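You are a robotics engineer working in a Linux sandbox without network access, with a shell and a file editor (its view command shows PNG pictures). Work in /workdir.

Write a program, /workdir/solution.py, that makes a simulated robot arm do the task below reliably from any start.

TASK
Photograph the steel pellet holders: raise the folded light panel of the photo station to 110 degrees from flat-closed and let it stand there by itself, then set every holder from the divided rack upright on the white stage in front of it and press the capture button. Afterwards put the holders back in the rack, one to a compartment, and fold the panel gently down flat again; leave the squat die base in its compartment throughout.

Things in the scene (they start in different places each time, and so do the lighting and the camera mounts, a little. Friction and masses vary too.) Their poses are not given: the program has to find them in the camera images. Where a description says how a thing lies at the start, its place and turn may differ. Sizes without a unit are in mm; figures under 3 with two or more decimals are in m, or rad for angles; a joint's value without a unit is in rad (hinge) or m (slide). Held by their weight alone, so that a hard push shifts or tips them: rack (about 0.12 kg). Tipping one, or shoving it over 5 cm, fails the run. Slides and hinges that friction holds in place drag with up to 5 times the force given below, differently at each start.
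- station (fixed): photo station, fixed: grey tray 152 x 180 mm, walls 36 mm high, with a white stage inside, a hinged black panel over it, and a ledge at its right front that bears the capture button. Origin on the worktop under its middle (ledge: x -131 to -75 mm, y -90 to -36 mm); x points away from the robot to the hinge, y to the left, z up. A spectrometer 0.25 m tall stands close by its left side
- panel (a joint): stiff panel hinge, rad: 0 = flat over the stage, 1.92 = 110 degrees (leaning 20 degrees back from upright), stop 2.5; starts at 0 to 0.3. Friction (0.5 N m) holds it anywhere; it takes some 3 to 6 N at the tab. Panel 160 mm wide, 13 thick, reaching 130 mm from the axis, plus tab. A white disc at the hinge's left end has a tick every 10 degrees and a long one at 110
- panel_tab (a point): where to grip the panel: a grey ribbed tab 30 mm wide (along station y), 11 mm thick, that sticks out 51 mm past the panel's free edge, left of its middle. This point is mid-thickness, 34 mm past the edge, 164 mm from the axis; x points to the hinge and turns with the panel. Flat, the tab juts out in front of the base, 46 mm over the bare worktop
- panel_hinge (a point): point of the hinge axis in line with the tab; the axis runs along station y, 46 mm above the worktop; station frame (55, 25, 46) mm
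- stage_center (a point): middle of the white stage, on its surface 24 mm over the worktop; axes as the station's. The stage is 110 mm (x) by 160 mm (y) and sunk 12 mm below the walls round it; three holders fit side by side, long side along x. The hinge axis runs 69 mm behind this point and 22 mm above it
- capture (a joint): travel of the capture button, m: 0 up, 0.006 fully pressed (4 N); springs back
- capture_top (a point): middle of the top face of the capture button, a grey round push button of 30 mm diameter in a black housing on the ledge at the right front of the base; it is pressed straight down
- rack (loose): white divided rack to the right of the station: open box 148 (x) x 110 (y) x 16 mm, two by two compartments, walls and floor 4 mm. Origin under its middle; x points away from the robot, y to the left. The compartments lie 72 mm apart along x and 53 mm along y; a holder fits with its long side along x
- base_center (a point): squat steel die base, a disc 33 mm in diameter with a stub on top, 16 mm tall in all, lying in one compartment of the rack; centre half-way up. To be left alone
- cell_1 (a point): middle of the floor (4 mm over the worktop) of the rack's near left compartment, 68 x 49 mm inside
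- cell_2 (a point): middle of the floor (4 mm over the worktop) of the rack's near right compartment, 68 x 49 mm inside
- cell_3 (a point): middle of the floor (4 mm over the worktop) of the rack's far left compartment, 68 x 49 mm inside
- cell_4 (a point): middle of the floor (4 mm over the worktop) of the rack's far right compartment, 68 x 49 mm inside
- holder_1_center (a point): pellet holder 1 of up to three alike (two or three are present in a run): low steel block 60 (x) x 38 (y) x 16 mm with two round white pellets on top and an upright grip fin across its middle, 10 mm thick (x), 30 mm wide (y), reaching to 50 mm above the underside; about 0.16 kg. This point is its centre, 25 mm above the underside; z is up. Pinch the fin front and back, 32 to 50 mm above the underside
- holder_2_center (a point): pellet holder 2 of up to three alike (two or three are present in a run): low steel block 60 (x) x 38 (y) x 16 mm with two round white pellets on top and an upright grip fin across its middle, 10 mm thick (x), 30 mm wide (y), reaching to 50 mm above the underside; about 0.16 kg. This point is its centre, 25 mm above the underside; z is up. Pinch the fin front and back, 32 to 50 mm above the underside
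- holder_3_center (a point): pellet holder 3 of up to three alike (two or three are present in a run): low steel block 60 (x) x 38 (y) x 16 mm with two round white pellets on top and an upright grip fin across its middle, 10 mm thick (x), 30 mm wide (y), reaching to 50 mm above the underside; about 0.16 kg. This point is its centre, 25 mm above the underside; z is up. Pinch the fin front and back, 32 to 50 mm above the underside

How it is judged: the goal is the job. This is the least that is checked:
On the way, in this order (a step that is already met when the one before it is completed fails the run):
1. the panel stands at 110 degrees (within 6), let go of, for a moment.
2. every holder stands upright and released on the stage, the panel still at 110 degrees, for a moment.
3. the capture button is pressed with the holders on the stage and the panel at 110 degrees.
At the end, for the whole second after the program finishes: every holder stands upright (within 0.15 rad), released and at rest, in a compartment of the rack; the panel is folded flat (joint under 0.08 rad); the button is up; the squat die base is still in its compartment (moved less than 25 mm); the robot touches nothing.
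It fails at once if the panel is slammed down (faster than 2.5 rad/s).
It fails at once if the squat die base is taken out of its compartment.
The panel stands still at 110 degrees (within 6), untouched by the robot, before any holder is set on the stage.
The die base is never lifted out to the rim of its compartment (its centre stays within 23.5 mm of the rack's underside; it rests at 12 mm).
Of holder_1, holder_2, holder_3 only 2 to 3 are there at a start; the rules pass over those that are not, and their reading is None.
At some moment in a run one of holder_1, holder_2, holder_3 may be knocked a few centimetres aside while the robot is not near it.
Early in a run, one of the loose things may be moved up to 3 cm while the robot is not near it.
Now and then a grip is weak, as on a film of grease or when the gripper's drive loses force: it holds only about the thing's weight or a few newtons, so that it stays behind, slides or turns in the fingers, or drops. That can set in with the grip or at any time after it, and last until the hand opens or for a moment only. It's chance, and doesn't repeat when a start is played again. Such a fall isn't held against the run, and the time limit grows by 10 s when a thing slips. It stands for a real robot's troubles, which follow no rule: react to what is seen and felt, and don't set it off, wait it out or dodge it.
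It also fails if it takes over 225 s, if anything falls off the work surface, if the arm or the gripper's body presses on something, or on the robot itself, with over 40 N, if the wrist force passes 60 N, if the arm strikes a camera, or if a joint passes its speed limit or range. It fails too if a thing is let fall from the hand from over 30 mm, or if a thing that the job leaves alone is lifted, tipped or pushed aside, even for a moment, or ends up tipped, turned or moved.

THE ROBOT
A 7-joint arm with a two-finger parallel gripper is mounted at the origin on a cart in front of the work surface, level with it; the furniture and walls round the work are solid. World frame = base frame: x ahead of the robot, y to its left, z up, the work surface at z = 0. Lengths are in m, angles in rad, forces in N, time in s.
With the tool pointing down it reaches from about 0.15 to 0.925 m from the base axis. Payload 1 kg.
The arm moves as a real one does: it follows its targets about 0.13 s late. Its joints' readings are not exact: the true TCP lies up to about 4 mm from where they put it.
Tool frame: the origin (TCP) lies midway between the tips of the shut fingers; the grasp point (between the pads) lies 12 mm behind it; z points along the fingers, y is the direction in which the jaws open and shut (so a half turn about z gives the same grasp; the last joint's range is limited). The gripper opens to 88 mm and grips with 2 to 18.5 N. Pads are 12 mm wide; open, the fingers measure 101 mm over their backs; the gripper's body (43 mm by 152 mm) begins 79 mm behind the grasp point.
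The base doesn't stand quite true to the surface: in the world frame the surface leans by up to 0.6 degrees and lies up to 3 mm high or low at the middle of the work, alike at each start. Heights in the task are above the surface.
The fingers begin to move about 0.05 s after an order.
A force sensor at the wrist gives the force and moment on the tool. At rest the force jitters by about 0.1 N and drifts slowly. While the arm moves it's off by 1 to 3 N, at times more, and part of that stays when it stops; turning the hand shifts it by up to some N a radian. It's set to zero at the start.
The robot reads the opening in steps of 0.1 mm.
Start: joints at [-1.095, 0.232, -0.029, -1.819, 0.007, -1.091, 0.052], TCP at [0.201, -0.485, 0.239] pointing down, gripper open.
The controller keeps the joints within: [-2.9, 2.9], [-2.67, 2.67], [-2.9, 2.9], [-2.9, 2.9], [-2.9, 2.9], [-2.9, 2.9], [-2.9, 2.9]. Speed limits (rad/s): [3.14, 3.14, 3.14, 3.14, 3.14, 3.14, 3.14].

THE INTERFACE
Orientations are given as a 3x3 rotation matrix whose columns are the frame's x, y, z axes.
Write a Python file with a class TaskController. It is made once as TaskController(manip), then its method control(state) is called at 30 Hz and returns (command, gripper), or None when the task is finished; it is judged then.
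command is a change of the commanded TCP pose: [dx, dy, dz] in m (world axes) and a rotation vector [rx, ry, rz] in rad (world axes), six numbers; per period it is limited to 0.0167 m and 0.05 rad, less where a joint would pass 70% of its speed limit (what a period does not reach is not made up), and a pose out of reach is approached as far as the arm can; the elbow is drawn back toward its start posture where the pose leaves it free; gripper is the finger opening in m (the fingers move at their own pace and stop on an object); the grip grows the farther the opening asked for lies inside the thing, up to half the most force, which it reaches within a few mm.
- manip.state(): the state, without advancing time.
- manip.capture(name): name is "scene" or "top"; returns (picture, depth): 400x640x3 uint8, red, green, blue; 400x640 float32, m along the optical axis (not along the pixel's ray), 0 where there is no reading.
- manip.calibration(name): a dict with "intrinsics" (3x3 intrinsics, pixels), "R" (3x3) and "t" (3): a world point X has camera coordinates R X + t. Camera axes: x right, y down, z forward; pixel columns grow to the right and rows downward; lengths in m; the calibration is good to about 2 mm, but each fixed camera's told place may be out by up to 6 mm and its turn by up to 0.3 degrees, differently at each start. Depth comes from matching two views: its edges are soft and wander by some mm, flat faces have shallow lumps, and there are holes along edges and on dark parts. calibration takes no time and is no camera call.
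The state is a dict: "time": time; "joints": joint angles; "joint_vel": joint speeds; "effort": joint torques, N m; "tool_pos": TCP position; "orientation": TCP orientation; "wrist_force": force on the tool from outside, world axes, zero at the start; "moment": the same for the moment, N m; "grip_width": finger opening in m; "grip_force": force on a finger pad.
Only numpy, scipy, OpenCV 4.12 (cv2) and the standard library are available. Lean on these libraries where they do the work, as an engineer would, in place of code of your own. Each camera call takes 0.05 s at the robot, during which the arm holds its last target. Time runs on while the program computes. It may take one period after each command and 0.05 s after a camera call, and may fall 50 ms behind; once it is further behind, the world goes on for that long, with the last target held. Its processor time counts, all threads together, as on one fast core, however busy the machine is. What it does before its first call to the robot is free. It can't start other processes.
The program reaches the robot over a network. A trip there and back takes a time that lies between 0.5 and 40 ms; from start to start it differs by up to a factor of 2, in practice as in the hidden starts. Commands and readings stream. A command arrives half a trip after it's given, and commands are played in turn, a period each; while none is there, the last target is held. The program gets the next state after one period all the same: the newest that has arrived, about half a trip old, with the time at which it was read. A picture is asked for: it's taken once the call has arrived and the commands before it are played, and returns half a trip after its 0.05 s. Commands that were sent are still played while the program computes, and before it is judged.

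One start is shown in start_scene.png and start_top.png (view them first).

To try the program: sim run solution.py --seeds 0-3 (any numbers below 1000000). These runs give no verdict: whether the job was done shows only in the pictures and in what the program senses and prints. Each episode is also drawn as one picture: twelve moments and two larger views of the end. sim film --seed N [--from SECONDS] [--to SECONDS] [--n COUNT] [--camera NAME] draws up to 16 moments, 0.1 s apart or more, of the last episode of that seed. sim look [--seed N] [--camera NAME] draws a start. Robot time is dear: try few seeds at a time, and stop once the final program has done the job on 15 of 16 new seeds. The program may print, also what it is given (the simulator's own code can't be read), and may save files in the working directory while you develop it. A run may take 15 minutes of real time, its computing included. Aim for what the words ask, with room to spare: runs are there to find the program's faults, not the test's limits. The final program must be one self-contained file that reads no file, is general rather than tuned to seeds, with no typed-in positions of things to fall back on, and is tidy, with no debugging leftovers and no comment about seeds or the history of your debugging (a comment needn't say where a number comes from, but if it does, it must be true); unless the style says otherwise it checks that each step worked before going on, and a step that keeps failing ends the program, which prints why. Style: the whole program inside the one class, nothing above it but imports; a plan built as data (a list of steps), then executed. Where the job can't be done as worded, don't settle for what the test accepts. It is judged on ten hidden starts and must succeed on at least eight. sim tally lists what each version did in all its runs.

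View /workdir/start_scene.png

View /workdir/start_top.png

```bash
cd /workdir; ls -la; sim --help; nproc; python3 -c "import numpy, scipy, cv2; print(numpy.__version__, scipy.__version__, cv2.__version__)"; python3 -c "import matplotlib"
```

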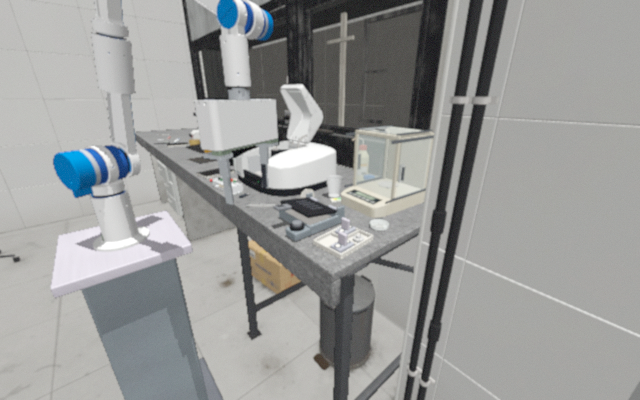

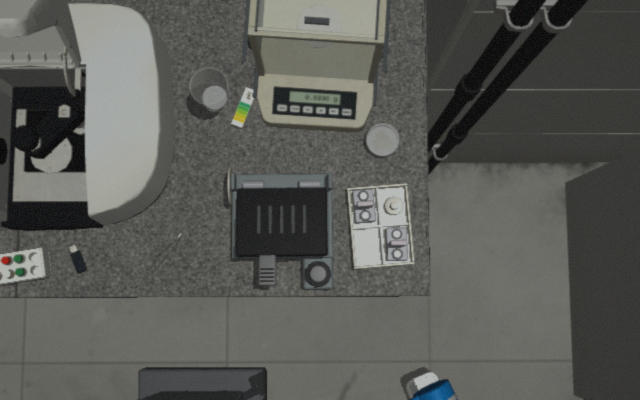

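```text
total 768
drwxr-xr-x  3 agent agent   4096 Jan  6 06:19 .
drwxr-xr-x 23 root  root    4096 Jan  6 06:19 ..
drwxr-xr-x  2 agent agent   4096 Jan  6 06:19 pics
-rw-r--r--  1 agent agent 385736 Jan  1  1970 start_scene.png
-rw-r--r--  1 agent agent 384186 Jan  1  1970 start_top.png
usage: sim [-h] {run,look,film,tally} ...

positional arguments:
  {run,look,film,tally}

options:
  -h, --help            show this help message and exit
4
2.3.5 1.16.1 4.12.0
Traceback (most recent call last):
  File "<string>", line 1, in <module>
    import matplotlib
ModuleNotFoundError: No module named 'matplotlib'
```

```bash
cd /workdir; for c in run look film tally; do sim $c --help; done; ls pics
cat > probe.py <<'E'
import numpy as np, pickle, os, time
class TaskController:
    def __init__(s, m):
        s.m=m
    def control(s, st):
        d={'st':st}
        for n in ('top','scene'):
            d[n]=[s.m.capture(n) for i in range(4)]
            d[n+'_cal']=s.m.calibration(n)
        print(st, d['top_cal'], d['scene_cal'])
        k=0
        while os.path.exists(f'/workdir/data/p{k}.pkl'): k+=1
        pickle.dump(d,open(f'/workdir/data/p{k}_{int(time.time()*1000)%10000000}.pkl','wb'))
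        return None
E
mkdir -p data; sim run probe.py --seeds 0-5; ls data pics
```

```text
usage: sim run [-h] [--seeds SEEDS] [--film] program

positional arguments:
  program

options:
  -h, --help     show this help message and exit
  --seeds SEEDS
  --film
usage: sim look [-h] [--seed SEED] [--camera CAMERA]

options:
  -h, --help       show this help message and exit
  --seed SEED
  --camera CAMERA
usage: sim film [-h] [--seed SEED] [--from START] [--to STOP] [--n N]
                [--camera CAMERA]

options:
  -h, --help       show this help message and exit
  --seed SEED
  --from START
  --to STOP
  --n N
  --camera CAMERA
usage: sim tally [-h] [program]

positional arguments:
  program

options:
  -h, --help  show this help message and exit
seed 0: ran (1.8 s)
  peaks (forces smoothed over 0.04 s; joint_speed as a share of its limit): {'wrist_N': 0.01, 'joint_speed': 0.0}
  printed:
    {'time': 0.0, 'joints': array([-1.09451538,  0.23150405, -0.02861148, -1.82031035,  0.00758822,
           -1.09100485,  0.05212395]), 'joint_vel': array([-3.57794189e-03, -1.84534480e-03, -3.07331157e-03, -8.20337388e-05,
            1.51083231e-03,  5.68790971e-03,  4.90835353e-04]), 'effort': array([ 2.09083567e-02, -1.31327941e+01, -3.42407262e-01,  5.82631650e+00,
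           -2.17658585e-01,  2.33632041e-02,  6.22302735e-03]), 'tool_pos': array([ 0.20082384, -0.48452806,  0.23812635]), 'orientation': array([[ 3.82774813e-01, -9.23841615e-01, -3.36004699e-04],
           [-9.23840984e-01, -3.82774946e-01,  1.08498043e-03],
           [-1.13096426e-03, -1.04888271e-04, -9.99999355e-01]]), 'wrist_force': array([0., 0., 0.]), 'moment': array([-0.0042465 , -0.00274679, -0.00638741]), 'grip_force': 0.0, 'grip_width': 0.08806} {'intrinsics': array([[771.2322118 ,   0.        , 323.77530161],
           [  0.        , 771.2322118 , 204.65665871],
           [  0.        ,   0.        ,   1.        ]]), 'R': array([[ 0.00267656, -0.99999536,  0.00145392],
           [-0.99601966, -0.00279545, -0.08908996],
           [ 0.08909361, -0.00120968, -0.99602252]]), 't': array([-0.31070969,  0.52558971,  1.349484  ])} {'intrinsics': array([[265.40896432,   0.        , 324.30042785],
           [  0.        , 265.40896432, 195.80270973],
           [  0.        ,   0.        ,   1.        ]]), 'R': array([[ 0.76286225, -0.64572979, -0.03277552],
           [-0.27715072, -0.28078452, -0.91888385],
           [ 0.58414781,  0.71006556, -0.39316439]]), 't': array([-0.59542175,  0.11713998,  0.81905558])}
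seed 1: ran (1.78 s)
  peaks (forces smoothed over 0.04 s; joint_speed as a share of its limit): {'wrist_N': 0.01, 'joint_speed': 0.0}
  printed:
    {'time': 0.0, 'joints': array([-1.09450005,  0.2315181 , -0.02863286, -1.82032561,  0.00759255,
           -1.0909643 ,  0.05209364]), 'joint_vel': array([-0.00306224, -0.00053565,  0.00365503,  0.00296884,  0.00195351,
            0.00301101,  0.00150119]), 'effort': array([ 2.18161484e-02, -1.31260392e+01, -3.39159968e-01,  5.83435737e+00,
           -2.11641466e-01,  2.59575330e-02,  6.11726484e-03]), 'tool_pos': array([ 0.20082329, -0.48453116,  0.23811319]), 'orientation': array([[ 3.82795802e-01, -9.23832919e-01, -3.32495392e-04],
           [-9.23832301e-01, -3.82795933e-01,  1.07401969e-03],
           [-1.11949263e-03, -1.03960248e-04, -9.99999368e-01]]), 'wrist_force': array([0., 0., 0.]), 'moment': array([ 0.00630316, -0.01442133,  0.0042667 ]), 'grip_force': 0.0, 'grip_width': 0.08806} {'intrinsics': array([[771.2322118 ,   0.        , 323.77530161],
           [  0.        , 771.2322118 , 204.65665871],
           [  0.        ,   0.        ,   1.        ]]), 'R': array([[-0.01926073, -0.99980168,  0.00506211],
           [-0.99772891,  0.01889345, -0.06465343],
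           [ 0.06454496, -0.00629589, -0.99789494]]), 't': array([-0.3174749 ,  0.4986251 ,  1.35591661])} {'intrinsics': array([[265.40896432,   0.        , 324.30042785],
           [  0.        , 265.40896432, 195.80270973],
           [  0.        ,   0.        ,   1.        ]]), 'R': array([[ 0.76223162, -0.64727836, -0.00580427],
           [-0.25947893, -0.2973216 , -0.91884196],
           [ 0.59302078,  0.70187648, -0.39458302]]), 't': array([-0.60834173,  0.11361712,  0.79045796])}
seed 2: ran (1.81 s)
  peaks (forces smoothed over 0.04 s; joint_speed as a share of its limit): {'wrist_N': 0.01, 'joint_speed': 0.0}
  printed:
    {'time': 0.0, 'joints': array([-1.09447941,  0.23151863, -0.028623  , -1.82031178,  0.00757587,
           -1.09095199,  0.05210386]), 'joint_vel': array([ 0.00214706,  0.00087143,  0.0019608 , -0.00265304,  0.00151817,
            0.00121157,  0.00041106]), 'effort': array([ 2.07864970e-02, -1.31322394e+01, -3.49255599e-01,  5.82624282e+00,
           -2.15808026e-01,  2.38216450e-02, -1.08339184e-03]), 'tool_pos': array([ 0.20083904, -0.48453711,  0.23811881]), 'orientation': array([[ 3.82821506e-01, -9.23822269e-01, -3.32823001e-04],
           [-9.23821682e-01, -3.82821639e-01,  1.04557755e-03],
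           [-1.09333967e-03, -9.28004678e-05, -9.99999398e-01]]), 'wrist_force': array([0., 0., 0.]), 'moment': array([ 0.00158743,  0.00828172, -0.00451053]), 'grip_force': 0.0, 'grip_width': 0.08806} {'intrinsics': array([[771.2322118 ,   0.        , 323.77530161],
           [  0.        , 771.2322118 , 204.65665871],
           [  0.        ,   0.        ,   1.        ]]), 'R': array([[-0.02937453, -0.99955245, -0.00565942],
           [-0.99585397,  0.02975256, -0.08596307],
           [ 0.08609298,  0.00311083, -0.99628225]]), 't': array([-0.30620666,  0.52001251,  1.37797368])} {'intrinsics': array([[265.40896432,   0.        , 324.30042785],
           [  0.        , 265.40896432, 195.80270973],
           [  0.        ,   0.        ,   1.        ]]), 'R': array([[ 0.76579623, -0.64308248,  0.00103249],
           [-0.25909817, -0.31000824, -0.91474752],
           [ 0.58857819,  0.70024268, -0.40402463]]), 't': array([-0.60349439,  0.09460263,  0.82072506])}
seed 3: ran (1.82 s)
  peaks (forces smoothed over 0.04 s; joint_speed as a share of its limit): {'wrist_N': 0.01, 'joint_speed': 0.0}
  printed:
    {'time': 0.0, 'joints': array([-1.09449428,  0.23151587, -0.02863832, -1.82031352,  0.00761319,
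           -1.09097237,  0.0521087 ]), 'joint_vel': array([ 3.06217327e-04,  1.56744925e-03, -8.48586914e-04, -1.83193859e-03,
           -1.90408192e-04, -1.81166794e-03, -4.88385543e-05]), 'effort': array([ 2.76444125e-02, -1.31293549e+01, -3.45728975e-01,  5.82007395e+00,
           -2.15983640e-01,  2.77423192e-02,  7.52702724e-03]), 'tool_pos': array([ 0.2008296 , -0.48453152,  0.23811877]), 'orientation': array([[ 3.82773596e-01, -9.23842127e-01, -3.14295829e-04],
           [-9.23841508e-01, -3.82773706e-01,  1.07573712e-03],
           [-1.11411545e-03, -1.21404234e-04, -9.99999372e-01]]), 'wrist_force': array([0., 0., 0.]), 'moment': array([-0.00419503, -0.00583184, -0.0089179 ]), 'grip_force': 0.0, 'grip_width': 0.08806} {'intrinsics': array([[771.2322118 ,   0.        , 323.77530161],
           [  0.        , 771.2322118 , 204.65665871],
           [  0.        ,   0.        ,   1.        ]]), 'R': array([[-0.01250394, -0.99991485, -0.00373328],
           [-0.99731037,  0.01274085, -0.07217823],
           [ 0.07221965,  0.00282072, -0.99738476]]), 't': array([-0.31588865,  0.51034838,  1.37863461])} {'intrinsics': array([[265.40896432,   0.        , 324.30042785],
           [  0.        , 265.40896432, 195.80270973],
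           [  0.        ,   0.        ,   1.        ]]), 'R': array([[ 0.78537211, -0.6186275 ,  0.0221508 ],
           [-0.22747654, -0.32170046, -0.91911003],
           [ 0.57571266,  0.7168046 , -0.39337781]]), 't': array([-0.58996521,  0.09522593,  0.81956265])}
seed 4: ran (1.78 s)
  peaks (forces smoothed over 0.04 s; joint_speed as a share of its limit): {'wrist_N': 0.01, 'joint_speed': 0.0}
  printed:
    {'time': 0.0, 'joints': array([-1.09449644,  0.23151875, -0.02862733, -1.82030123,  0.00759575,
           -1.09097342,  0.05207542]), 'joint_vel': array([-1.07097129e-03, -1.95086014e-03, -1.77166642e-03,  7.49693106e-04,
            1.16215514e-03, -3.72325995e-04, -5.79823035e-05]), 'effort': array([ 2.32105859e-02, -1.31377061e+01, -3.48197410e-01,  5.82748157e+00,
           -2.19056497e-01,  3.27142443e-02, -2.71974913e-03]), 'tool_pos': array([ 0.20083272, -0.48453786,  0.23812252]), 'orientation': array([[ 3.82819740e-01, -9.23823004e-01, -3.22467677e-04],
           [-9.23822399e-01, -3.82819860e-01,  1.06265681e-03],
           [-1.10515383e-03, -1.08903139e-04, -9.99999383e-01]]), 'wrist_force': array([0., 0., 0.]), 'moment': array([ 0.01656426, -0.01189715,  0.01778812]), 'grip_force': 0.0, 'grip_width': 0.08806} {'intrinsics': array([[771.2322118 ,   0.        , 323.77530161],
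           [  0.        , 771.2322118 , 204.65665871],
           [  0.        ,   0.        ,   1.        ]]), 'R': array([[-0.03284416, -0.99944566,  0.00544461],
           [-0.99529921,  0.03221034, -0.09133439],
           [ 0.09110839, -0.00841881, -0.9958054 ]]), 't': array([-0.31410753,  0.5408014 ,  1.33800573])} {'intrinsics': array([[265.40896432,   0.        , 324.30042785],
           [  0.        , 265.40896432, 195.80270973],
           [  0.        ,   0.        ,   1.        ]]), 'R': array([[ 0.76082459, -0.64895653,  0.00116842],
           [-0.27741471, -0.32686246, -0.90343899],
           [ 0.58667455,  0.68703446, -0.42871509]]), 't': array([-0.60668944,  0.100183  ,  0.80057851])}
seed 5: ran (1.81 s)
  peaks (forces smoothed over 0.04 s; joint_speed as a share of its limit): {'wrist_N': 0.01, 'joint_speed': 0.0}
  printed:
    {'time': 0.0, 'joints': array([-1.09449313,  0.23150249, -0.02863132, -1.8203369 ,  0.00759866,
           -1.09099269,  0.05207078]), 'joint_vel': array([-0.00178108, -0.00351089,  0.00091978, -0.00013701,  0.00136408,
           -0.00411376, -0.00210267]), 'effort': array([ 2.60280095e-02, -1.31393468e+01, -3.42006499e-01,  5.81696474e+00,
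           -2.20275422e-01,  2.21440933e-02,  8.97957231e-03]), 'tool_pos': array([ 0.20082274, -0.48451627,  0.23811655]), 'orientation': array([[ 3.82822026e-01, -9.23822051e-01, -3.37252182e-04],
           [-9.23821405e-01, -3.82822159e-01,  1.09843904e-03],
           [-1.14386982e-03, -1.08945876e-04, -9.99999340e-01]]), 'wrist_force': array([0., 0., 0.]), 'moment': array([-0.00139987,  0.00374701,  0.0060065 ]), 'grip_force': 0.0, 'grip_width': 0.08806} {'intrinsics': array([[771.2322118 ,   0.        , 323.77530161],
           [  0.        , 771.2322118 , 204.65665871],
           [  0.        ,   0.        ,   1.        ]]), 'R': array([[-0.01982317, -0.9998019 ,  0.00178832],
           [-0.99508275,  0.01955593, -0.09709726],
           [ 0.09704305, -0.00370431, -0.99527329]]), 't': array([-0.31483228,  0.52219842,  1.368793  ])} {'intrinsics': array([[265.40896432,   0.        , 324.30042785],
           [  0.        , 265.40896432, 195.80270973],
           [  0.        ,   0.        ,   1.        ]]), 'R': array([[ 0.75038267, -0.66082024, -0.01557118],
           [-0.25516419, -0.26785543, -0.92905581],
           [ 0.60976806,  0.70112059, -0.36961174]]), 't': array([-0.60334264,  0.14352942,  0.77769542])}
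6 run
data:
p0_6414932.pkl
p0_6415140.pkl
p0_6415141.pkl
p0_6415270.pkl
p0_6421914.pkl
p0_6421966.pkl

pics:
```

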